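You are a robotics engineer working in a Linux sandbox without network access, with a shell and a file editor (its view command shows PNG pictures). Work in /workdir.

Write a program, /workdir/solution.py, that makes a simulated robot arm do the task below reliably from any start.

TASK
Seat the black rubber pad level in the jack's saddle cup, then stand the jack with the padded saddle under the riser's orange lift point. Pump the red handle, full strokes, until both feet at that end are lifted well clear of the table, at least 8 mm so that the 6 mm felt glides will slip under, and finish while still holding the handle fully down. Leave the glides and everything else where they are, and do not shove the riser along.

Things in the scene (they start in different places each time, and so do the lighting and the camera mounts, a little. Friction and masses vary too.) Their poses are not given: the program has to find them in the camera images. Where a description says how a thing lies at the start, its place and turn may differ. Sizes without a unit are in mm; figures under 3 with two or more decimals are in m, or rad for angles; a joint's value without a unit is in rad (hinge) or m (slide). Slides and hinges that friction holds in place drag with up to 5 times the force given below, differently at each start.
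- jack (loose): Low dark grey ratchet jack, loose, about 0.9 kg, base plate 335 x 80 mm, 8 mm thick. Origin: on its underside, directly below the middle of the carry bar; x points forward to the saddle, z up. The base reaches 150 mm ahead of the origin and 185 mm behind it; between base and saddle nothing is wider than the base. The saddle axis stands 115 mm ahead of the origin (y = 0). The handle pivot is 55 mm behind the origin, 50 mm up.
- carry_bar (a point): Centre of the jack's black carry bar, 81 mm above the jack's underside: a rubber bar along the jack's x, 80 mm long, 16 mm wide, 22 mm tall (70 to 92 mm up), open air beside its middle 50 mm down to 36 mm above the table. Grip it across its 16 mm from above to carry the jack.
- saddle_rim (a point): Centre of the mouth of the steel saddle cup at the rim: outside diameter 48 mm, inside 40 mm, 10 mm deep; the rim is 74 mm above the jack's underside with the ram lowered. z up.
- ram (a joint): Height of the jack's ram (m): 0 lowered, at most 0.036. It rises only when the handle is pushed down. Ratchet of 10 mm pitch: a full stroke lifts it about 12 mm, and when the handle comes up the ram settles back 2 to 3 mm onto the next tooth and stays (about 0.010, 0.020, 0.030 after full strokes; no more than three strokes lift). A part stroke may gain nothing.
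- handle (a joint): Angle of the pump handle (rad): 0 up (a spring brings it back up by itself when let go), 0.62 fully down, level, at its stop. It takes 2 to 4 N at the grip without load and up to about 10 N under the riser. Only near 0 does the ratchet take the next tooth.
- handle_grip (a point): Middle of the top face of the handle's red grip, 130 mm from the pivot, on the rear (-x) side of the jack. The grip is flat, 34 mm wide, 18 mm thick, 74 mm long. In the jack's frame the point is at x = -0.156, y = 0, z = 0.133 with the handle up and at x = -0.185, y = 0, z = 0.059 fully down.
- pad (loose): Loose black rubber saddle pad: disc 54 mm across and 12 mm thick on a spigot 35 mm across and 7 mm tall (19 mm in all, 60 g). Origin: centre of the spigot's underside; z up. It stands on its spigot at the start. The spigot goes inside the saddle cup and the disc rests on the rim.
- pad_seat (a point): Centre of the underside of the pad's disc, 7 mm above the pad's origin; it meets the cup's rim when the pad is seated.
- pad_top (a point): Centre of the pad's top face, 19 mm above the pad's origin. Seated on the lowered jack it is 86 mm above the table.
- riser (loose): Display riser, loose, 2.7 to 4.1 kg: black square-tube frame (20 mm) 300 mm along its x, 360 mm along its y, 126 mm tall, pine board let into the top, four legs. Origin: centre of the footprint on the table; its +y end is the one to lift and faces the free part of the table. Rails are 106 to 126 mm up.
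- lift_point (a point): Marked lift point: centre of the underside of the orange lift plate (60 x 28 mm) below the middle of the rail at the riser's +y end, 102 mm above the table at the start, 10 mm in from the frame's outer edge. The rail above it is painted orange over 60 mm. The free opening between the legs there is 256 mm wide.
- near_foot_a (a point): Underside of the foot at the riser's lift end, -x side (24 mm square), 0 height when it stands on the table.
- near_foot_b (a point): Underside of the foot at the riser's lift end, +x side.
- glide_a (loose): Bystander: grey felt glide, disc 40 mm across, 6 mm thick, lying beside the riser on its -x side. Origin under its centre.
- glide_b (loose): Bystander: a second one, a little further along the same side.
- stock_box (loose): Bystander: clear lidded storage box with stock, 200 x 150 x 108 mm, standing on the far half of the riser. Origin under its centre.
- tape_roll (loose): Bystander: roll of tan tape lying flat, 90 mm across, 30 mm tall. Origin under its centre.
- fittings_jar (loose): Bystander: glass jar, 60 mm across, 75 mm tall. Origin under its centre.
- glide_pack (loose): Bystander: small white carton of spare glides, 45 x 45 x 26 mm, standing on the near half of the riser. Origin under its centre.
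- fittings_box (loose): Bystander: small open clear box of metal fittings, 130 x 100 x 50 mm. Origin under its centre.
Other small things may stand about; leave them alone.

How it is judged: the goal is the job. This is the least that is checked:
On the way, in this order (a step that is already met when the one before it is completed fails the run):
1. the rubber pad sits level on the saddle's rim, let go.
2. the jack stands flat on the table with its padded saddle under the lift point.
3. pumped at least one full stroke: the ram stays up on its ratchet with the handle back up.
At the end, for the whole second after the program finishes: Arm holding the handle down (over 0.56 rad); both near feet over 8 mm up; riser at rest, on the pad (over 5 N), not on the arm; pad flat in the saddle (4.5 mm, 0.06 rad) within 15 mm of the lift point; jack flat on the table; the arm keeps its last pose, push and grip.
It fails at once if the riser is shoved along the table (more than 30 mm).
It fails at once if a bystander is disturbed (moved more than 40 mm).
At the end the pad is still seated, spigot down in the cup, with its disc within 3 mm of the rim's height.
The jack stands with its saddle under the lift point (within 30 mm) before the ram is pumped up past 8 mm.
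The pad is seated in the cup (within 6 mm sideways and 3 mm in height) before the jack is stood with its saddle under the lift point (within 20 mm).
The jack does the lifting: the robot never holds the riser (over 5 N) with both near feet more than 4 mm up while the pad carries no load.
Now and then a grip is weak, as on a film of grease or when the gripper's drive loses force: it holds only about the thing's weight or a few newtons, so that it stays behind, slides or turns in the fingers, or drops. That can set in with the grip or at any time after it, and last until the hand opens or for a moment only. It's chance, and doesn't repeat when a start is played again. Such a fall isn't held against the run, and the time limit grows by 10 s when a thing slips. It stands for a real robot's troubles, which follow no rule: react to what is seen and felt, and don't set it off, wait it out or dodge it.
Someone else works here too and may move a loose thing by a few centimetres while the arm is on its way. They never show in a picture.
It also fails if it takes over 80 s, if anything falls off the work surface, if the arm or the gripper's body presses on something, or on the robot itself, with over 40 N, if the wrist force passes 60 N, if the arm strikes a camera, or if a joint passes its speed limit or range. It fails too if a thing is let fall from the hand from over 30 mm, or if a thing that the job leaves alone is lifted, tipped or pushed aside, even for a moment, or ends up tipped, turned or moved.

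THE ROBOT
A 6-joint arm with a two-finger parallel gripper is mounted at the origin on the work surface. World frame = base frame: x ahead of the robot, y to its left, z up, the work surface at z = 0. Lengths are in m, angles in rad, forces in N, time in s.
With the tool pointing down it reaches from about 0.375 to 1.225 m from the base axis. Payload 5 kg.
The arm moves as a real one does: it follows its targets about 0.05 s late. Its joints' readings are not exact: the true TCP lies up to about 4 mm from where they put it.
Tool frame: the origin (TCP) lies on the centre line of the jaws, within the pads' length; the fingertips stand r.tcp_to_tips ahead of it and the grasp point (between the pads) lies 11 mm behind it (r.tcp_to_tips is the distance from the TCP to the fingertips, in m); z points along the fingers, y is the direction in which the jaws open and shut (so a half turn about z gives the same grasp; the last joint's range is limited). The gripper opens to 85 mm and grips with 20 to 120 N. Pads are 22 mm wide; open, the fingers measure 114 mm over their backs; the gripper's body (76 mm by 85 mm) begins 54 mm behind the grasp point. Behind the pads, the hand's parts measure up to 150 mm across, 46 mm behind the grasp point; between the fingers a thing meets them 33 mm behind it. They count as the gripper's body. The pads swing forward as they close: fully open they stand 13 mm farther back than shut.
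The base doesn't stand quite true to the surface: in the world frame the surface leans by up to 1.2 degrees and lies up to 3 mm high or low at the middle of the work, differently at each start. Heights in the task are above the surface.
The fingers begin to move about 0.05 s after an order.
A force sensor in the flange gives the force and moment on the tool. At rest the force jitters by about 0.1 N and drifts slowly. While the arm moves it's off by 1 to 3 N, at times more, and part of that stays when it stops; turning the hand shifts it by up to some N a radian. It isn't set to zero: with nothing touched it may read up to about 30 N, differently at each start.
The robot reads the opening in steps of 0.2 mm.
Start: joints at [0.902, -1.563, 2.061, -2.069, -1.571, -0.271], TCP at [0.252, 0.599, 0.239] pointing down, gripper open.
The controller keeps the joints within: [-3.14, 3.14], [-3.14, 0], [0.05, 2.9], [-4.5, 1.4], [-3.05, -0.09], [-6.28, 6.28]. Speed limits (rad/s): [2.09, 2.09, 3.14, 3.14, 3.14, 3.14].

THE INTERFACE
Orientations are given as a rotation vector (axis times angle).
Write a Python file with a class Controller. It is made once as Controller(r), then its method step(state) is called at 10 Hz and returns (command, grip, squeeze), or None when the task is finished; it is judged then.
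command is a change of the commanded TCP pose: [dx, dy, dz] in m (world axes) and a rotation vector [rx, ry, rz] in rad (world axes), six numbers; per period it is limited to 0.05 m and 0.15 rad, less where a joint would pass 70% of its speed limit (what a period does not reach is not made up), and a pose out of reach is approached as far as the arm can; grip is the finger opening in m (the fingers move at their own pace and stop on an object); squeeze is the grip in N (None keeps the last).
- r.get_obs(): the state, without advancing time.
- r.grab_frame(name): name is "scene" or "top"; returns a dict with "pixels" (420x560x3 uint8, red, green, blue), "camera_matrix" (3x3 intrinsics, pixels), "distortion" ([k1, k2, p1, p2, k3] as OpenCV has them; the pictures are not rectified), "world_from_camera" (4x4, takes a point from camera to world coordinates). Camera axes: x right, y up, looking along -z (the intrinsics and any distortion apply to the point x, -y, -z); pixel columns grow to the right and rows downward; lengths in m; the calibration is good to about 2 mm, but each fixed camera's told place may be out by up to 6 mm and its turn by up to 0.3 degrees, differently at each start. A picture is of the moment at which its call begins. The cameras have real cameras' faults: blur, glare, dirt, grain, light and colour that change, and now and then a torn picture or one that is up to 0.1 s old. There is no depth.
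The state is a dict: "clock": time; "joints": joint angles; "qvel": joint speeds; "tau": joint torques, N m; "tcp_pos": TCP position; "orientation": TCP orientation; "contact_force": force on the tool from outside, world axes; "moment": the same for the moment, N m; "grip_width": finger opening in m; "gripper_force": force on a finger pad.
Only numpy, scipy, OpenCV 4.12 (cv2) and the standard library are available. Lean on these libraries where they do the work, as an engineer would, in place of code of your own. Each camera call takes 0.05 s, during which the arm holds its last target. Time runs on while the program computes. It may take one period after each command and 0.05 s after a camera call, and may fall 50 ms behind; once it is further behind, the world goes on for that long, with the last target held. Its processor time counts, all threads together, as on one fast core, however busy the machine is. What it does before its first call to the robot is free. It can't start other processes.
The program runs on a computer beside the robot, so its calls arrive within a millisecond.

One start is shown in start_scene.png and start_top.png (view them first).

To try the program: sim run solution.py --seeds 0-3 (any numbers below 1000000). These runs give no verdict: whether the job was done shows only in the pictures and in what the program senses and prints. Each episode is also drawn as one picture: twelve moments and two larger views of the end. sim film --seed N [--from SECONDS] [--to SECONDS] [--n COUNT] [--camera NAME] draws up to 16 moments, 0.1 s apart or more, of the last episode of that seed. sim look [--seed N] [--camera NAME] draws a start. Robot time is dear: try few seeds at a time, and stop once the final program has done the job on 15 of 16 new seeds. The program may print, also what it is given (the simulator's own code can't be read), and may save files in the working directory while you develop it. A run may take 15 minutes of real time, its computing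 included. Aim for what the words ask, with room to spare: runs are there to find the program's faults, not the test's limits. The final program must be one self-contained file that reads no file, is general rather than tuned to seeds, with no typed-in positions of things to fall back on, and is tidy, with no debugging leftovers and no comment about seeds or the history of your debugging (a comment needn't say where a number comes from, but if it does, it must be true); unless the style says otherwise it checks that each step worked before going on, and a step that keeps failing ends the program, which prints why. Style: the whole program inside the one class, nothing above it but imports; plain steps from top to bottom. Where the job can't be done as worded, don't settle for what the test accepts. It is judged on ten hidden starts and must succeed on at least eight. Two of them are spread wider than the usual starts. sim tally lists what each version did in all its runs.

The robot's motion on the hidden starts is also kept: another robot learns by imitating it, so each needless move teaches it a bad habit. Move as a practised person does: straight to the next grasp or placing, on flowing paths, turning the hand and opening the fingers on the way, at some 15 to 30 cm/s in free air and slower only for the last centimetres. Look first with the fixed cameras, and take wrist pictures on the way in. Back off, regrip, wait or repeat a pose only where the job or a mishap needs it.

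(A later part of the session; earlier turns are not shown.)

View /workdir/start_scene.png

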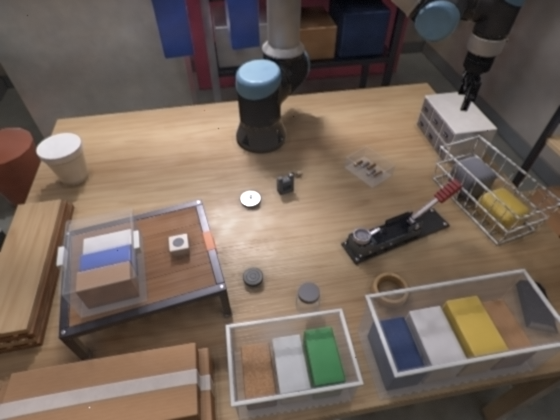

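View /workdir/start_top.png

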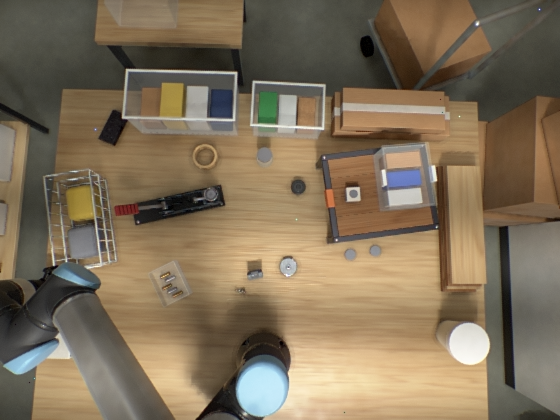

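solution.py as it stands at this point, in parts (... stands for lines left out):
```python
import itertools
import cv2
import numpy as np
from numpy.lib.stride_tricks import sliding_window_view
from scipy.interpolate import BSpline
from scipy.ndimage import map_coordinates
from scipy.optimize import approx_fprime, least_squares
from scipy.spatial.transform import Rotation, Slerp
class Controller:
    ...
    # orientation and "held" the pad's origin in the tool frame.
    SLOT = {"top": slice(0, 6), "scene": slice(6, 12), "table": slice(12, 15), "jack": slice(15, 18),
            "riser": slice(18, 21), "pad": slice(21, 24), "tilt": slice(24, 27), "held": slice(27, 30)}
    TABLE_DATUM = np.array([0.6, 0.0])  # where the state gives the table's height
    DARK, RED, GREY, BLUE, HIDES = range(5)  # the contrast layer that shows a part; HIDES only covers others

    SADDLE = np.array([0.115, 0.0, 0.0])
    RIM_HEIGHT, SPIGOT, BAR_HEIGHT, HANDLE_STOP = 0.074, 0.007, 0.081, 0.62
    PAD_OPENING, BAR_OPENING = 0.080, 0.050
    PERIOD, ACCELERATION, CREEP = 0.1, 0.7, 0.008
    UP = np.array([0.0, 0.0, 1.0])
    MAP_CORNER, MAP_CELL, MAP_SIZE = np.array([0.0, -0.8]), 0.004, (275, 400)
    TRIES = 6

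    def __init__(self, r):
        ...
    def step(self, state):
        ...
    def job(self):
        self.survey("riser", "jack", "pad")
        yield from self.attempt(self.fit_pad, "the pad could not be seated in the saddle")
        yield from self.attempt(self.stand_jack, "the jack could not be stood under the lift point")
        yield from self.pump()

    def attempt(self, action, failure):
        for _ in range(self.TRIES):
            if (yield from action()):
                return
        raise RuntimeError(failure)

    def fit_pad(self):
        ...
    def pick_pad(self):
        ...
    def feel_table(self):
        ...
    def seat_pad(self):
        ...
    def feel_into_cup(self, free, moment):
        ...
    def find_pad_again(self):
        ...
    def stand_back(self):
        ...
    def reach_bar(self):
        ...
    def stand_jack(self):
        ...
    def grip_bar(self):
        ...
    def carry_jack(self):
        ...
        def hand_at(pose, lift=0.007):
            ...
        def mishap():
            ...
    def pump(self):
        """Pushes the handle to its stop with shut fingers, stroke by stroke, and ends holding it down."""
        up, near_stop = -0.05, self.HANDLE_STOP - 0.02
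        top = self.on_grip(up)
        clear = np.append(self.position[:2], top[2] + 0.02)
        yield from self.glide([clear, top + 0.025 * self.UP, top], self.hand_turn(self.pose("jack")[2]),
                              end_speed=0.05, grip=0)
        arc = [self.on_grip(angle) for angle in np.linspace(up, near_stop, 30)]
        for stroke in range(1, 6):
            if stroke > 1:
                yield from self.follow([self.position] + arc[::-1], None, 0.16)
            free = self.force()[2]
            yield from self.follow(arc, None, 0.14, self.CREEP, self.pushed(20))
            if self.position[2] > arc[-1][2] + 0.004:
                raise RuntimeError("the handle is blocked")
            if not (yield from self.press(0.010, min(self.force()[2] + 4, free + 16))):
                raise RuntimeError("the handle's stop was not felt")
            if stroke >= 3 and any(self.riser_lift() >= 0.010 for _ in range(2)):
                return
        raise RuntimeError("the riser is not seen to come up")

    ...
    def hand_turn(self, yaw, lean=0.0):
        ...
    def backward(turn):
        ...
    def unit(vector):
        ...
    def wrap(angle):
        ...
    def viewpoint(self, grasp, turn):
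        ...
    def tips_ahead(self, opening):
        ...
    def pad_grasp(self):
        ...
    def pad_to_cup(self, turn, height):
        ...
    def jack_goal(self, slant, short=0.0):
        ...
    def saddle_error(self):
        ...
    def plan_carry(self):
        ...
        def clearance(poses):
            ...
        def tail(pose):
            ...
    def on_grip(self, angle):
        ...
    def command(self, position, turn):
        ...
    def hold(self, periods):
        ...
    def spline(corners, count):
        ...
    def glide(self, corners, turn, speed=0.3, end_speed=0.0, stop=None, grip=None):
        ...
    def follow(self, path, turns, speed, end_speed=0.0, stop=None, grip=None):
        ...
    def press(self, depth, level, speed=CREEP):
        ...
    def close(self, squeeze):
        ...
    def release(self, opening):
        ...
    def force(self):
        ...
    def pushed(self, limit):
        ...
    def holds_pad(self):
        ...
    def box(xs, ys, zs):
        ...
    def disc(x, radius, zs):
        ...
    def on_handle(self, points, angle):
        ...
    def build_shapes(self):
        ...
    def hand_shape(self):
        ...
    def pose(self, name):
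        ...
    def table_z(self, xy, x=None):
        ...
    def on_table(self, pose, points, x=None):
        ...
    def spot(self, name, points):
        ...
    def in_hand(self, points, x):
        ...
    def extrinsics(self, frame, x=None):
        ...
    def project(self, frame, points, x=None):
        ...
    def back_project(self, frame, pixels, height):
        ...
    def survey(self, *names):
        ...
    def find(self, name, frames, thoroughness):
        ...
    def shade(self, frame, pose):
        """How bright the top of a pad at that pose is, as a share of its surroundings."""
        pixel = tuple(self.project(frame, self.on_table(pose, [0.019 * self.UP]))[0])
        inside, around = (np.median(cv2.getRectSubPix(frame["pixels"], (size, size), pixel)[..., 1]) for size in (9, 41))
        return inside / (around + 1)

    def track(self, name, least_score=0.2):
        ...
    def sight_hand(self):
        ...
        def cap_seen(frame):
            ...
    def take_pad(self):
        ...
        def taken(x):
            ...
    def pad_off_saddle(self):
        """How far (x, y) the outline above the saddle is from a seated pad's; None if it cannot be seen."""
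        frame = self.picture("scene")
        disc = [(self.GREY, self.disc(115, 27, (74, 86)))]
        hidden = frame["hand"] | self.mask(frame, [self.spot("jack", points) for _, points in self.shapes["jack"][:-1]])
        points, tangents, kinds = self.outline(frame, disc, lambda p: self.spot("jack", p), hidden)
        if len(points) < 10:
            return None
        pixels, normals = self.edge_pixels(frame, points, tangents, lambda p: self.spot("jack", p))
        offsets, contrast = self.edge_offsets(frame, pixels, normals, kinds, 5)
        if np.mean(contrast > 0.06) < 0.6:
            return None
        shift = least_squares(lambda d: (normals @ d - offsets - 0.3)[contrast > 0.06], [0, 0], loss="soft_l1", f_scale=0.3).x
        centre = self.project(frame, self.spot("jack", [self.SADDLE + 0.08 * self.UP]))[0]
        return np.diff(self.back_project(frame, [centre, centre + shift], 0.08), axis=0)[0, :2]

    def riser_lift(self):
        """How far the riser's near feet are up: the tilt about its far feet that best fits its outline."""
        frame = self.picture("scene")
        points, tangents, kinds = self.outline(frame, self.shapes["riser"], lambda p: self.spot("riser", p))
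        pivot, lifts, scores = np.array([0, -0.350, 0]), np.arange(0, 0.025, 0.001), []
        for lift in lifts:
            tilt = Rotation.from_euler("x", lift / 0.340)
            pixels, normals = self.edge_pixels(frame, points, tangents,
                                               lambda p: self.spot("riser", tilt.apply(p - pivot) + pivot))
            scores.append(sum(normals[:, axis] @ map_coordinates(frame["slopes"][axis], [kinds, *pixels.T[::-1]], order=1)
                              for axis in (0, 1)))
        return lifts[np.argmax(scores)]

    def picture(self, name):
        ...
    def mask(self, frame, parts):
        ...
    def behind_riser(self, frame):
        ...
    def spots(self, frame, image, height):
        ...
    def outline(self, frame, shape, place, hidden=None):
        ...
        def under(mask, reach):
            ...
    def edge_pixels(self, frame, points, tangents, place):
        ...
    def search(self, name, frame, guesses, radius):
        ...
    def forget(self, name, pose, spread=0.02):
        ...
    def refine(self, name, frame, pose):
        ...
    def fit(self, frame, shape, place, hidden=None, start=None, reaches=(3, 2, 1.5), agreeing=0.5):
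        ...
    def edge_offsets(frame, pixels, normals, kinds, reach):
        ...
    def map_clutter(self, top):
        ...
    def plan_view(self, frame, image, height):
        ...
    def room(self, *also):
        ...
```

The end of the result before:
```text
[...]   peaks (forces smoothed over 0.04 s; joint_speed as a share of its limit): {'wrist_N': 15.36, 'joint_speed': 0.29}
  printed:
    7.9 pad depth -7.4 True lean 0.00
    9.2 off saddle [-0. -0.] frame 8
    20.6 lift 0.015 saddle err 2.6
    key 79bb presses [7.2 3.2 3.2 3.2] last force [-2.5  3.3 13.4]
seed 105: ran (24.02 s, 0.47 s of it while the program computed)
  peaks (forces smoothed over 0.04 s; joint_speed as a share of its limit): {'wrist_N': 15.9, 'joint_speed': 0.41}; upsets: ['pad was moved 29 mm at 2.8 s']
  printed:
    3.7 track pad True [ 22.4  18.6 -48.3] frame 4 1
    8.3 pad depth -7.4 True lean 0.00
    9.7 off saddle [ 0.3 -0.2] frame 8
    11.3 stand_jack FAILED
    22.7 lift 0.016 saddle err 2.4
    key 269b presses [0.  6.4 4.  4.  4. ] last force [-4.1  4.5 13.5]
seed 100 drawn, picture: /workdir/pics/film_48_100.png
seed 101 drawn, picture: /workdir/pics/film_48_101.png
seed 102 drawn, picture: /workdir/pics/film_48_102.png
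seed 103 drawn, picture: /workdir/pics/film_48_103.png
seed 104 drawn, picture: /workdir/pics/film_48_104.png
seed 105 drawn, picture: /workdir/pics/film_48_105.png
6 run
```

```bash
cd /workdir; python3 - <<'E'
s=open('solution.py').read()
def rep(a,b):
    global s
    assert a in s,a
    s=s.replace(a,b)
rep("RIM_HEIGHT, SPIGOT, BAR_HEIGHT, HANDLE_STOP = 0.074, 0.007, 0.081, 0.62","RIM_HEIGHT, BAR_HEIGHT, HANDLE_STOP = 0.074, 0.081, 0.62")
rep("""(np.median(cv2.getRectSubPix(frame["pixels"], (size, size), pixel)[..., 1]) for size in (9, 41))""","""(np.median(cv2.getRectSubPix(frame["pixels"], (n, n), pixel)[..., 1]) for n in (9, 41))""")
rep("""        if np.mean(contrast > 0.06) < 0.6:
            return None
        shift = least_squares(lambda d: (normals @ d - offsets - 0.3)[contrast > 0.06], [0, 0], loss="soft_l1", f_scale=0.3).x""","""        clear = contrast > 0.06
        if clear.mean() < 0.6:
            return None
        shift = least_squares(lambda d: (normals @ d - offsets - 0.3)[clear], [0, 0], loss="soft_l1", f_scale=0.3).x""")
rep("""            scores.append(sum(normals[:, axis] @ map_coordinates(frame["slopes"][axis], [kinds, *pixels.T[::-1]], order=1)
                              for axis in (0, 1)))""","""            slopes = [map_coordinates(slope, [kinds, *pixels.T[::-1]], order=1) for slope in frame["slopes"]]
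            scores.append(np.sum(normals.T * slopes))""")
rep('''"the pad could not be seated in the saddle")''','''"seat the pad in the saddle")''')
rep('''"the jack could not be stood under the lift point")''','''"stand the jack under the lift point")''')
rep('''        yield from self.pump()

    def attempt(self, action, failure):
        for _ in range(self.TRIES):
            if (yield from action()):
                return
        raise RuntimeError(failure)
''','''        strokes, lift = yield from self.pump()
        print(f"Done: {strokes} strokes, feet {1000 * lift:.0f} mm up, "
              f"saddle {1000 * self.saddle_error():.0f} mm from the lift point")

    def attempt(self, action, aim):
        for _ in range(self.TRIES):
            if (yield from action()):
                return
            print(f"A try to {aim} failed")
        raise RuntimeError(f"could not {aim}")
''')
rep('''            if stroke >= 3 and any(self.riser_lift() >= 0.010 for _ in range(2)):
                return
''','''            for _ in range(2 if stroke >= 3 else 0):
                lift = self.riser_lift()
                if lift >= 0.010:
                    return stroke, lift
''')
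rep('''"""Pushes the handle to its stop with shut fingers, stroke by stroke, and ends holding it down."""''','''"""Pumps with shut fingers and ends holding the handle at its stop; returns the strokes and the lift."""''')
rep("the 0.3","the 0.3") if 0 else None
open('solution.py','w').write(s)
E
sed -n '350,$p' solution.py; awk 'length>120' solution.py
cat > t10.py <<'E'
import glob
exec(open('sh.py').read().split('ims=[]')[0])
for fn in sorted(glob.glob('data/r_*')):
    log,calls,truth,xe=pickle.load(open(fn,'rb')); r=R(); r.o=calls[0][1]; c=Controller(r); out=[]
    for n,o,f,x,cov in calls[-2:]: c.x=xe; r.o=o; r.f=f; out.append(round(c.riser_lift()*1000))
    print(out,end=' ')
E
python3 t10.py
```

```text
        return np.linalg.norm((self.spot("jack", self.SADDLE) - self.spot("riser", [0, 0, 0]))[:2])

    def plan_carry(self):
        """Returns the jack's poses up to the front of the riser, whether to go over the clutter, and the slant."""
        room, start = self.room(), self.pose("jack").copy()
        rim = self.box(np.linspace(-185, 150, 18), (-40, 0, 40), (0,))[:, :2] @ [1, 1j]
        share = np.linspace(0, 1, 25)[:, None]

        def clearance(poses):
            points = (poses[:, :2] @ [1, 1j])[:, None] + np.exp(1j * poses[:, 2:]) * rim
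            return room(np.stack([points.real, points.imag], axis=-1)).min()

        def tail(pose):
            return pose[:2] @ [1, 1j] - 0.185 * np.exp(1j * pose[2])

        at_start, short = clearance(start[None]), min(0.075, 0.6 * self.saddle_error())
        # A plan costs its slant, the tail's sideways swing, any detour, and what it lacks of the margin.
        margin, plans = 0.025, []
        for slant in np.linspace(-0.35, 0.35, 11):
            front, goal = self.jack_goal(slant, short), self.jack_goal(slant)
            lead = np.append(self.unit(goal - front)[:2] * 0.35 * np.linalg.norm((front - start)[:2]), 0)
            across = np.array([-lead[1], lead[0], 0])
            entering = clearance(front + share * (goal - front))
            swing = abs(np.imag((tail(goal) - tail(start)) * np.exp(-1j * goal[2])))
            for bulge, early in itertools.product((0, -0.7, 0.7, -1.4, 1.4), (0, 1)):
                first = start + lead + bulge * across + early * (front - start) * self.UP
                poses = self.spline([start, first, front - lead, front], len(share))
                cost = 0.03 * slant ** 2 + 0.06 * swing + 0.001 * (abs(bulge) + early) + max(margin - entering, 0)
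                plans.append((cost + max(min(margin, at_start) - clearance(poses[2:]), 0), poses, False, slant))
                if bulge == early == 0:
                    plans.append((cost + 0.018, poses, True, slant))
        return min(plans, key=lambda plan: plan[0])[1:]

    def on_grip(self, angle):
        """The TCP position that rests the rear edge of the shut fingertips on the handle's grip."""
        return self.spot("jack", self.on_handle([-0.132, 0, 0.009], angle) + [0.011, 0, self.r.tcp_to_tips])

    # ------------------------------------------------------------------ moving and feeling

    def command(self, position, turn):
        change = np.append(position - self.position, (turn * self.turn.inv()).as_rotvec())
        self.position, self.turn = np.array(position), turn
        return change, self.grip, self.squeeze

    def hold(self, periods):
        self.speed = 0.0
        for _ in range(periods):
            yield self.command(self.position, self.turn)

    @staticmethod
    def spline(corners, count):
        """Points on a smooth curve from the first corner to the last that rounds off those between."""
        degree = min(2, len(corners) - 1)
        knots = np.pad(np.linspace(0, 1, len(corners) - degree + 1), degree, mode="edge")
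        return BSpline(knots, corners, degree)(np.linspace(0, 1, count))

    def glide(self, corners, turn, speed=0.3, end_speed=0.0, stop=None, grip=None):
        """Moves along a rounded path, turning the hand and, halfway, setting the jaws on the way."""
        path = self.spline([self.position, *corners], 80)
        share = np.clip(np.linspace(-0.15, 1.15, len(path)), 0, 1)
        turns = Slerp([0, 1], Rotation.concatenate([self.turn, turn]))(share * share * (3 - 2 * share))
        return (yield from self.follow(path, turns, speed, end_speed, stop, grip))

    def follow(self, path, turns, speed, end_speed=0.0, stop=None, grip=None):
        """Runs along a path with limited acceleration; returns False if the stop condition cuts it short."""
        path = np.array(path)
        turns = turns or Rotation.concatenate([self.turn] * len(path))
        stop = stop or self.pushed(20)
        legs = np.diff(path, axis=0)
        lengths = np.hypot(np.linalg.norm(legs, axis=1), 0.15 * (turns[1:] * turns[:-1].inv()).magnitude()) + 1e-7
        bend = np.linalg.norm(np.diff(legs / lengths[:, None], axis=0), axis=1) / lengths[1:]
        limit = np.square([self.speed, *np.minimum(speed, np.sqrt(self.ACCELERATION / (bend + 1e-6))), end_speed])
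        gained = 2 * self.ACCELERATION * np.append(0, np.cumsum(lengths))
        speeds = np.sqrt(np.maximum(np.minimum(np.minimum.accumulate(limit - gained) + gained,
                                               np.minimum.accumulate((limit + gained)[::-1])[::-1] - gained), 0))
        times = np.append(0, np.cumsum(2 * lengths / (speeds[1:] + speeds[:-1])))
        moments = np.linspace(0, times[-1], int(np.ceil(times[-1] / self.PERIOD)) + 1)[1:]
        turn_at = Slerp(times, turns)
        for moment in moments:
            if grip is not None and moment > 0.45 * times[-1]:
                self.grip = grip
            yield self.command(np.array([np.interp(moment, times, axis) for axis in path.T]), turn_at(moment))
            if stop():
                self.speed = 0.0
                return False
        self.speed = end_speed
        return True

    def press(self, depth, level, speed=CREEP):
        """Creeps down until the upward force reads more than the level; returns whether it did."""
        self.speed = 0.0
        for _ in range(round(depth / (speed * self.PERIOD))):
            if self.force()[2] > level:
                return True
            yield self.command(self.position - speed * self.PERIOD * self.UP, self.turn)
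        return self.force()[2] > level

    def close(self, squeeze):
        self.grip, self.squeeze = 0.0, squeeze
        yield from self.hold(1)
        for _ in range(12):
            width = self.state["grip_width"]
            yield from self.hold(1)
            if abs(width - self.state["grip_width"]) < 0.001:
                return

    def release(self, opening):
        self.grip = opening
        loose = min(opening - 0.002, self.state["grip_width"] + 0.008)
        for _ in range(8):
            if self.state["grip_width"] > loose:
                return
            yield from self.hold(1)

    def force(self):
        return np.array(self.state["contact_force"])

    def pushed(self, limit):
        """A stop condition: the force on the hand has changed by more than the limit."""
        zero = self.force()
        return lambda: np.linalg.norm(self.force() - zero) > limit

    def holds_pad(self):
        return 0.047 < self.state["grip_width"] < 0.058

    # ------------------------------------------------------------------ shapes and frames

    @staticmethod
    def box(xs, ys, zs):
        return np.array(list(itertools.product(xs, ys, zs))) / 1000

    @staticmethod
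    def disc(x, radius, zs):
        around = np.linspace(0, 2 * np.pi, 32, endpoint=False)
        return np.array([(x + radius * np.cos(a), radius * np.sin(a), z) for a in around for z in zs]) / 1000

    def on_handle(self, points, angle):
        """Takes points from the handle's frame, as it lies when level, to the jack's."""
        return Rotation.from_euler("y", self.HANDLE_STOP - angle).apply(points) + [-0.055, 0, 0.050]

    def build_shapes(self):
        """Each shape is a list of convex parts. The riser's origin is put below its lift point."""
        box, disc = self.box, self.disc
        grip = self.on_handle(box((-167, -93), (-17, 17), (-9, 9)), 0)
        jack = [(self.DARK, box((-185, 150), (-40, 40), (0, 8))),
                (self.DARK, box((-40, 40), (-8, 8), (70, 92))),
                (self.RED, grip),
                (self.HIDES, grip),
                (self.HIDES, self.on_handle(box((-167, 0), (-9, 9), (-6, 6)), 0)),
                (self.HIDES, box((-72, 140), (-28, 28), (8, 40))),
                (self.HIDES, box((-72, -38), (-28, 28), (8, 62))),
                (self.HIDES, box((-40, 115), (-8, 8), (8, 68))),
                (self.HIDES, disc(115, 27, (40, 86)))]
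        riser = [(self.RED, box((-30, 30), (-10, 10), (126,)))]
        for s in (-1, 1):
            riser += [(self.GREY, np.vstack([box((30 * s, 150 * s), (-10, 10), (126,)),
                                             box((30 * s, 150 * s), (10,), (106,))])),
                      (self.GREY, np.vstack([box((130 * s, 150 * s), (-350, 10), (126,)),
                                             box((150 * s,), (-350, 10), (106,))])),
                      (self.HIDES, box((130 * s, 150 * s), (-10, 10), (0, 106)))]
        pad = [(self.DARK, disc(0, 27, (7, 19))), (self.DARK, disc(0, 17.5, (0, 7)))]
        cap = [(self.BLUE, np.vstack([disc(0, 45.7, (-295, -323)), disc(0, 39.3, (-341,))]))]
        return {"jack": jack, "riser": riser, "pad": pad, "wrist cap": cap}

    def hand_shape(self):
        """The fingertips at their present opening, and the linkage and body behind them."""
        half, tip = 500 * self.state["grip_width"], 1000 * self.tips_ahead(self.state["grip_width"])
        parts = [(self.HIDES, self.disc(0, 44, (-65, -130))), (self.HIDES, self.disc(0, 52, (-130, -336)))]
        for s in (-1, 1):
            parts += [(self.DARK, np.vstack([self.box((-10, 10), (s * half, s * (half + 5)), (tip,)),
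                                             self.box((-10, 10), (s * half, s * (half + 12)), (tip - 36,))])),
                      (self.HIDES, np.vstack([self.box((-19, 19), (s * half, s * (half + 20)), (tip - 38,)),
                                              self.box((-19, 19), (0, s * min(half + 42, 72)), (-58, -90))]))]
        return parts

    def pose(self, name):
        return self.x[self.SLOT[name]]

    def table_z(self, xy, x=None):
        plane = (self.x if x is None else x)[self.SLOT["table"]]
        return plane[0] + (np.asarray(xy)[:2] - self.TABLE_DATUM) @ plane[1:]

    def on_table(self, pose, points, x=None):
        """Takes points from the frame of a thing that stands on the table to the world."""
        _, sx, sy = (self.x if x is None else x)[self.SLOT["table"]]
        turn = cv2.Rodrigues(np.array([sy, -sx, 0]))[0] @ cv2.Rodrigues(pose[2] * self.UP)[0]
        return np.asarray(points) @ turn.T + [pose[0], pose[1], self.table_z(pose, x)]

    def spot(self, name, points):
        return self.on_table(self.pose(name), points)

    def in_hand(self, points, x):
        """Takes points from the tool frame to the world."""
        turn = cv2.Rodrigues(x[self.SLOT["tilt"]])[0] @ cv2.Rodrigues(np.array(self.state["orientation"]))[0]
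        return points @ turn.T + self.state["tcp_pos"]

    def extrinsics(self, frame, x=None):
        error = (self.x if x is None else x)[self.SLOT[frame["name"]]]
        told = frame["world_from_camera"]
        turn = (cv2.Rodrigues(error[3:])[0] @ told[:3, :3] * [1, -1, -1]).T
        return turn, -turn @ (told[:3, 3] + error[:3])

    def project(self, frame, points, x=None):
        turn, shift = self.extrinsics(frame, x)
        return cv2.projectPoints(points @ turn.T + shift, np.zeros(3), np.zeros(3),
                                 frame["camera_matrix"], frame["distortion"])[0][:, 0]

    def back_project(self, frame, pixels, height):
        """The points at a height above the table that the pixels show."""
        turn, shift = self.extrinsics(frame)
        flat = cv2.undistortPoints(np.float64(pixels).reshape(-1, 1, 2), frame["camera_matrix"], frame["distortion"])
        rays, eye = cv2.convertPointsToHomogeneous(flat)[:, 0] @ turn, -turn.T @ shift
        climb = rays[:, 2] - rays[:, :2] @ self.pose("table")[1:]
        return eye + rays * ((self.table_z(eye) + height - eye[2]) / climb)[:, None]

    # ------------------------------------------------------------------ seeing

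    def survey(self, *names):
        """Finds things anywhere within reach, with both cameras, and maps the clutter around them."""
        for thoroughness in (1, 2, 3, 4):
            top, scene = self.picture("top"), self.picture("scene")
            missing = [name for name in names if not self.find(name, (top, scene), thoroughness)]
            if not missing:
                self.scene_eye = scene["world_from_camera"][:3, 3]
                self.map_clutter(top)
                return
        raise RuntimeError(f"the {missing[0]} is not to be seen")

    def find(self, name, frames, thoroughness):
        """Tries a thing's outline on dark spots (the pad) or all around red ones (the handle, the lift mark)."""
        if name == "pad":
            rough = [self.search(name, frame, [np.append(spot, 0)], 4) for frame in frames
                     for spot in self.spots(frame, frame["layers"][self.DARK], 0.013)[:25 * thoroughness]]
        else:
            mark = next(points for kind, points in self.shapes[name] if kind == self.RED).mean(axis=0)
            yaws = np.linspace(-np.pi, np.pi, 72, endpoint=False)
            offsets = Rotation.from_euler("z", yaws).apply(mark)[:, :2]
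            rough = [self.search(name, frames[0], np.column_stack([spot - offsets, yaws]), 5) for frame in frames
                     for spot in self.spots(frame, frame["layers"][self.RED] - 0.3 * frame["layers"][self.GREY],
                                            mark[2])[:5 * thoroughness]]
        turns = np.outer([0] if name == "pad" else [0, -0.02, 0.02, -0.04, 0.04], self.UP)
        best, best_score = None, 0.55
        for _, rough_pose in sorted(rough, key=lambda result: -result[0])[:6 * thoroughness]:
            scores, poses = zip(*(self.search(name, frame, rough_pose + turns, 5) for frame in frames))
            score = sum(scores)
            if name == "pad":  # glare may grey the black rubber in one picture, but hardly in both
                score -= 0.5 * max(min(map(self.shade, frames, poses)) - 0.45, 0)
            if score > best_score:
                best, best_score = poses, score
        if best is None:
            return False
        self.forget(name, best[0])
        return any([self.refine(name, frame, pose) for frame, pose in zip(frames, best)])

    def shade(self, frame, pose):
        """How bright the top of a pad at that pose is, as a share of its surroundings."""
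        pixel = tuple(self.project(frame, self.on_table(pose, [0.019 * self.UP]))[0])
        inside, around = (np.median(cv2.getRectSubPix(frame["pixels"], (n, n), pixel)[..., 1]) for n in (9, 41))
        return inside / (around + 1)

    def track(self, name, least_score=0.2):
        """Looks at a thing again with the scene camera and follows it if it has been moved."""
        for _ in range(2):
            frame, known = self.picture("scene"), self.pose(name).copy()
            turns = np.outer([0] if name == "pad" else np.linspace(-0.36, 0.36, 25), self.UP)
            score, pose = self.search(name, frame, known + turns[np.argsort(np.abs(turns[:, 2]))], 22)
            if score < least_score:
                continue
            if np.linalg.norm((pose - known) * [1, 1, 0.15]) < 0.006 and self.refine(name, frame, known):
                return True
< truncated lines 271-283 >
            if any([cap_seen(frame), self.fit(frame, self.hand_shape(), self.in_hand)]):
                return from_above
        return False

    def take_pad(self):
        """Carries the pad's estimate over into the tool frame; the jaws have centred it between them."""
        held = self.SLOT["held"]
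        to_tool = Rotation.from_rotvec(self.state["orientation"]).inv()

        def taken(x):
            origin = self.on_table(x[self.SLOT["pad"]], self.pad_height * self.UP, x)
            x = x.copy()
            x[held] = to_tool.apply(origin - self.state["tcp_pos"]) * [1, 0, 1]
            return x
        jacobian = approx_fprime(self.x, taken, 1e-6)
        self.x, self.cov = taken(self.x), jacobian @ self.cov @ jacobian.T
        self.cov[held, held] += 0.0003 ** 2 * np.eye(3)
        shape = self.hand_shape() + [(kind, to_tool.apply(points) + self.pose("held"))
                                     for kind, points in self.shapes["pad"]]
        if self.pad_height == 0:
            frame = self.picture("scene")
            self.fit(frame, shape, self.in_hand, self.behind_riser(frame))

    def pad_off_saddle(self):
        """How far (x, y) the outline above the saddle is from a seated pad's; None if it cannot be seen."""
        frame = self.picture("scene")
        disc = [(self.GREY, self.disc(115, 27, (74, 86)))]
        hidden = frame["hand"] | self.mask(frame, [self.spot("jack", points) for _, points in self.shapes["jack"][:-1]])
        points, tangents, kinds = self.outline(frame, disc, lambda p: self.spot("jack", p), hidden)
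        if len(points) < 10:
            return None
        pixels, normals = self.edge_pixels(frame, points, tangents, lambda p: self.spot("jack", p))
        offsets, contrast = self.edge_offsets(frame, pixels, normals, kinds, 5)
        clear = contrast > 0.06
        if clear.mean() < 0.6:
            return None
        shift = least_squares(lambda d: (normals @ d - offsets - 0.3)[clear], [0, 0], loss="soft_l1", f_scale=0.3).x
        centre = self.project(frame, self.spot("jack", [self.SADDLE + 0.08 * self.UP]))[0]
        return np.diff(self.back_project(frame, [centre, centre + shift], 0.08), axis=0)[0, :2]

    def riser_lift(self):
        """How far the riser's near feet are up: the tilt about its far feet that best fits its outline."""
        frame = self.picture("scene")
        points, tangents, kinds = self.outline(frame, self.shapes["riser"], lambda p: self.spot("riser", p))
        pivot, lifts, scores = np.array([0, -0.350, 0]), np.arange(0, 0.025, 0.001), []
        for lift in lifts:
            tilt = Rotation.from_euler("x", lift / 0.340)
            pixels, normals = self.edge_pixels(frame, points, tangents,
                                               lambda p: self.spot("riser", tilt.apply(p - pivot) + pivot))
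            slopes = [map_coordinates(slope, [kinds, *pixels.T[::-1]], order=1) for slope in frame["slopes"]]
            scores.append(np.sum(normals.T * slopes))
        return lifts[np.argmax(scores)]

    def picture(self, name):
        """Takes a picture and adds its contrast layers, their edges, and the part that the hand hides."""
        self.state = self.r.get_obs()
        frame = dict(self.r.grab_frame(name), name=name)
        red, green, blue = cv2.split(frame["pixels"].astype(np.float32))
        level = cv2.blur(red, (61, 61)) + 10
        layers = [0.3 * blue - 0.7 * red - 0.5 * green, 1.5 * (red - green),
                  1.2 * blue - 1.5 * red - 0.2 * green, blue - red]
        frame["layers"] = np.array([cv2.GaussianBlur(layer / level, (0, 0), 0.7) for layer in layers])
        hand = self.mask(frame, [self.in_hand(points, self.x) for _, points in self.hand_shape()])
        frame["hand"] = cv2.dilate(hand, np.ones((3, 3)))
        slopes = np.array([[cv2.Sobel(layer, -1, 1 - axis, axis, scale=-1 / 8) for layer in frame["layers"][:3]]
                           for axis in (0, 1)])
        frame["slopes"] = slopes * (1 - frame["hand"]) / (np.sqrt(slopes[0] ** 2 + slopes[1] ** 2) + 0.1)
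        return frame

    def mask(self, frame, parts):
        """Marks the pixels that convex parts cover."""
        covered = np.zeros(frame["pixels"].shape[:2], np.uint8)
        for points in parts:
            cv2.fillConvexPoly(covered, cv2.convexHull(np.int32(16 * self.project(frame, points))), 1, shift=4)
        return covered

    def behind_riser(self, frame):
        return self.mask(frame, [self.spot("riser", self.box((-150, 150), (-350, 10), (102, 126)))])

    def spots(self, frame, image, height):
        """The bright spots of an image, strongest first, as places (x, y) within the arm's reach."""
        strength = cv2.GaussianBlur(image, (0, 0), 3) - cv2.GaussianBlur(image, (0, 0), 7)
        v, u = np.nonzero((strength == cv2.dilate(strength, np.ones((11, 11)))) & (strength > 0.02))
        places = self.back_project(frame, np.column_stack([u, v])[np.argsort(-strength[v, u])], height)[:, :2]
        distance = np.linalg.norm(places, axis=1)
        return places[(places[:, 0] > 0.1) & (distance > 0.35) & (distance < 1.0)]

    def outline(self, frame, shape, place, hidden=None):
        """Samples a shape's visible outline: points and tangents in its own frame, and their layers."""
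        found = []
        for kind, points in shape:
            if kind == self.HIDES:
                continue
            pixels = self.project(frame, place(points))
            hull = cv2.convexHull(np.float32(pixels), returnPoints=False)[:, 0]
            loop = np.append(hull, hull[0])
            run = np.append(0, np.cumsum(np.linalg.norm(np.diff(pixels[loop], axis=0), axis=1) + 1e-9))
            at = np.arange(0.5, run[-1], np.clip(run[-1] / 50, 1.2, 3))
            side = np.searchsorted(run, at) - 1
            tangents = np.diff(points[loop], axis=0)[side]
            share = (at - run[side]) / np.diff(run)[side]
            found.append((points[loop[side]] + share[:, None] * tangents, tangents, np.full(len(at), kind)))
        points, tangents, kinds = (np.concatenate(column) for column in zip(*found))
        pixels, normals = self.edge_pixels(frame, points, tangents, place)

        def under(mask, reach):
            return map_coordinates(mask, (pixels + reach * normals).T[::-1], order=0, cval=1) > 0
        covered = self.mask(frame, [place(points) for kind, points in shape if kind != self.RED])
        keep = (kinds == self.RED) | ~(under(covered, 2) | under(covered, 3))
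        if hidden is not None:
            keep &= ~(under(hidden, 2) | under(hidden, -1))
        return points[keep], tangents[keep], kinds[keep]

    def edge_pixels(self, frame, points, tangents, place):
        """Where outline samples fall in a picture, and their outward normals there."""
        pixels, ahead = np.split(self.project(frame, place(np.vstack([points, points + 0.01 * tangents]))), 2)
        normals = (ahead - pixels)[:, ::-1] * [1, -1]
        return pixels, normals / np.linalg.norm(normals, axis=1, keepdims=True)

    def search(self, name, frame, guesses, radius):
        """Slides a thing's outline about each guessed pose; returns the best edge score and its pose."""
        hidden = self.behind_riser(frame) if name == "pad" else None
        points, tangents, kinds = self.outline(frame, self.shapes[name], lambda p: self.on_table(guesses[0], p), hidden)
        if len(points) < 12:
            return 0.0, guesses[0]
        windows = sliding_window_view(frame["slopes"], (2 * radius + 1,) * 2, axis=(2, 3))
        nearness = 1 - 0.15 * np.sum(np.mgrid[-radius:radius + 1, -radius:radius + 1] ** 2, axis=0) / 22 ** 2
        results = []
        for pose in guesses:
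            pixels, normals = self.edge_pixels(frame, points, tangents, lambda p: self.on_table(pose, p))
            u, v = np.int32(pixels.round()).T - radius
            seen = (u >= 0) & (v >= 0) & (u < windows.shape[3]) & (v < windows.shape[2])
            scores = np.einsum("na,anvu->vu", np.float32(normals[seen]), windows[:, kinds[seen], v[seen], u[seen]])
            _, score, _, best = cv2.minMaxLoc(scores * nearness)
            results.append((score / max(len(points), 38), np.subtract(best, radius), pose))
        score, shift, pose = max(results, key=lambda result: result[0])
        middle = points.mean(axis=0, keepdims=True)
        pixel = self.project(frame, self.on_table(pose, middle))[0]
        before, after = self.back_project(frame, [pixel, pixel + shift], middle[0, 2])
        return score, pose + np.append((after - before)[:2], 0)

    def forget(self, name, pose, spread=0.02):
        """Starts a thing's estimate afresh at a rough pose."""
        slot = self.SLOT[name]
        self.x[slot] = pose
        self.cov[slot, :] = self.cov[:, slot] = 0
        self.cov[slot, slot] = np.diag(np.square([spread, spread, 5 * spread]))

    def refine(self, name, frame, pose):
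        slot, start = self.SLOT[name], self.x.copy()
        start[slot] = pose
        hidden = frame["hand"] if name == "riser" else frame["hand"] | self.behind_riser(frame)
        return self.fit(frame, self.shapes[name], lambda p, x: self.on_table(x[slot], p, x), hidden, start)

    def fit(self, frame, shape, place, hidden=None, start=None, reaches=(3, 2, 1.5), agreeing=0.5):
        """Updates the filter from a shape's edges, put in the world by place(points, x), if they agree."""
        x = self.x if start is None else start
        points, tangents, kinds = self.outline(frame, shape, lambda p: place(p, x), hidden)
        points, tangents, kinds = (column[kinds != self.RED] for column in (points, tangents, kinds))
        if len(points) < 8:
            return False
        normals = self.edge_pixels(frame, points, tangents, lambda p: place(p, x))[1]
        jacobian = approx_fprime(x, lambda x: np.sum(self.project(frame, place(points, x), x) * normals, 1), 1e-6)
        expected = jacobian @ self.cov @ jacobian.T
        # Errors that all samples share: a shift of the whole outline, and a swelling of it.
        shared = np.column_stack([0.2 * normals, np.full(len(points), 0.4)])
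        for reach in reaches:
            offset, contrast = self.edge_offsets(frame, self.project(frame, place(points, x), x), normals, kinds, reach)
            noise = 0.4 * np.maximum(1, 0.15 / (contrast + 1e-4)) * np.hypot(1, offset / (0.4 * reach))
            spread = expected + shared @ shared.T + np.diag(noise ** 2)
            weights = np.linalg.solve(spread, offset + jacobian @ (x - self.x))
            x = self.x + self.cov @ jacobian.T @ weights
        if np.mean(contrast > 0) < agreeing or weights @ expected @ weights > 25:
            return False
        self.x, self.cov = x, self.cov - self.cov @ jacobian.T @ np.linalg.solve(spread, jacobian @ self.cov)
        return True

    @staticmethod
    def edge_offsets(frame, pixels, normals, kinds, reach):
        """How far along each normal the strongest edge lies, and its contrast (0 if there is none)."""
        steps = np.arange(-reach - 0.5, reach + 0.6, 0.25)
        u, v = np.moveaxis(pixels[:, None] + steps[:, None] * normals[:, None], 2, 0)
        profile = map_coordinates(frame["layers"], [kinds[:, None] + 0 * u, v, u], order=1, mode="nearest")
        drop, steps = profile[:, :-4] - profile[:, 4:], steps[2:-2]
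        peak = drop.max(axis=1)
        crest = np.maximum(drop - 0.7 * peak[:, None], 0) + 1e-9
        clear = (peak > 0.04) & (np.abs(steps[drop.argmax(axis=1)]) < reach)
        return crest @ steps / crest.sum(axis=1), peak * clear

    # ------------------------------------------------------------------ clutter

    def map_clutter(self, top):
        """Maps what stands on the table besides the job's things: all that is not wood, and the tape roll."""
        smooth = cv2.GaussianBlur(top["pixels"], (0, 0), 1.2)
        here, around = np.float32(smooth) + 10, np.float32(cv2.medianBlur(smooth, 61)) + 10
        tan, wood_tan = (1 - image[..., 2] / image[..., 0] for image in (here, around))
        grey = (tan < 0.72 * wood_tan) & (wood_tan - tan > 0.05) & (smooth[..., 0] < 240)
        odd = grey | (here[..., 1] < 0.42 * around[..., 1])
        known = [self.spot(name, points) for name in ("jack", "pad") for _, points in self.shapes[name]]
        known.append(self.spot("riser", self.box((-150, 150), (-350, 10), (0, 126))))
        unknown = 1 - cv2.dilate(self.mask(top, known), np.ones((9, 9)))
        odd = cv2.morphologyEx(np.uint8(odd) * unknown, cv2.MORPH_OPEN, np.ones((3, 3)))
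        self.clutter = np.max([self.plan_view(top, odd, height) for height in (0.01, 0.04, 0.075)], axis=0)

        # The tape roll has the colour of wood: it is the place with most edges along a ring of its size.
        plan = self.plan_view(top, top["layers"][self.DARK], 0.025)
        slope = cv2.Sobel(plan, -1, 1, 0) + 1j * cv2.Sobel(plan, -1, 0, 1)
        bare = self.plan_view(top, unknown - cv2.dilate(odd, np.ones((5, 5))) * unknown, 0.025)
        edges = slope ** 2 / (np.abs(slope) ** 2 + 0.2 ** 2) * bare
        v, u = np.mgrid[-12:13, -12:13] * self.MAP_CELL
        ring = (np.abs(np.hypot(u, v) - 0.039) < 0.009) * np.exp(2j * np.arctan2(v, u))
        score = cv2.filter2D(edges.real, -1, ring.real) + cv2.filter2D(edges.imag, -1, ring.imag)
        cv2.circle(self.clutter, cv2.minMaxLoc(score)[3], round(0.047 / self.MAP_CELL), 1, -1)

    def plan_view(self, frame, image, height):
        """Rectifies an image onto the map, at a height above the table."""
        turn, shift = self.extrinsics(frame)
        corner = np.append(self.MAP_CORNER, height)
        rays = np.column_stack([self.MAP_CELL * turn[:, :2], turn @ corner + shift])
        maps = cv2.initUndistortRectifyMap(frame["camera_matrix"], frame["distortion"], np.linalg.inv(rays),
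                                           np.eye(3), self.MAP_SIZE, cv2.CV_32FC1)
        return cv2.remap(image, *maps, cv2.INTER_LINEAR)

    def room(self, *also):
        """A function that gives points' distances to the clutter, the riser's legs and any further things."""
        taken = self.clutter.copy()
        parts = [self.spot("riser", self.box((126 * s, 152 * s), (-14, 12), (0,))) for s in (-1, 1)]
        for points in parts + [self.spot(name, self.shapes[name][0][1]) for name in also]:
            cells = np.round((points[:, :2] - self.MAP_CORNER) / self.MAP_CELL)
            cv2.fillConvexPoly(taken, cv2.convexHull(np.int32(cells)), 1)
        distance = self.MAP_CELL * (cv2.distanceTransform(1 - taken, cv2.DIST_L2, 5)
                                    - cv2.distanceTransform(taken, cv2.DIST_L2, 5))
        return lambda points: map_coordinates(distance, ((points[..., :2] - self.MAP_CORNER) / self.MAP_CELL).T[::-1],
                                              order=1, mode="nearest")
[0, 15] [0, 16] [1, 15] [1, 13] [0, 16] [0, 16] [0, 14] [0, 12] [0, 14] [0, 15] [0, 15] [0, 14] [0, 16] [0, 16] [0, 14] [0, 14] [0, 16] [1, 16] [0, 15]
```

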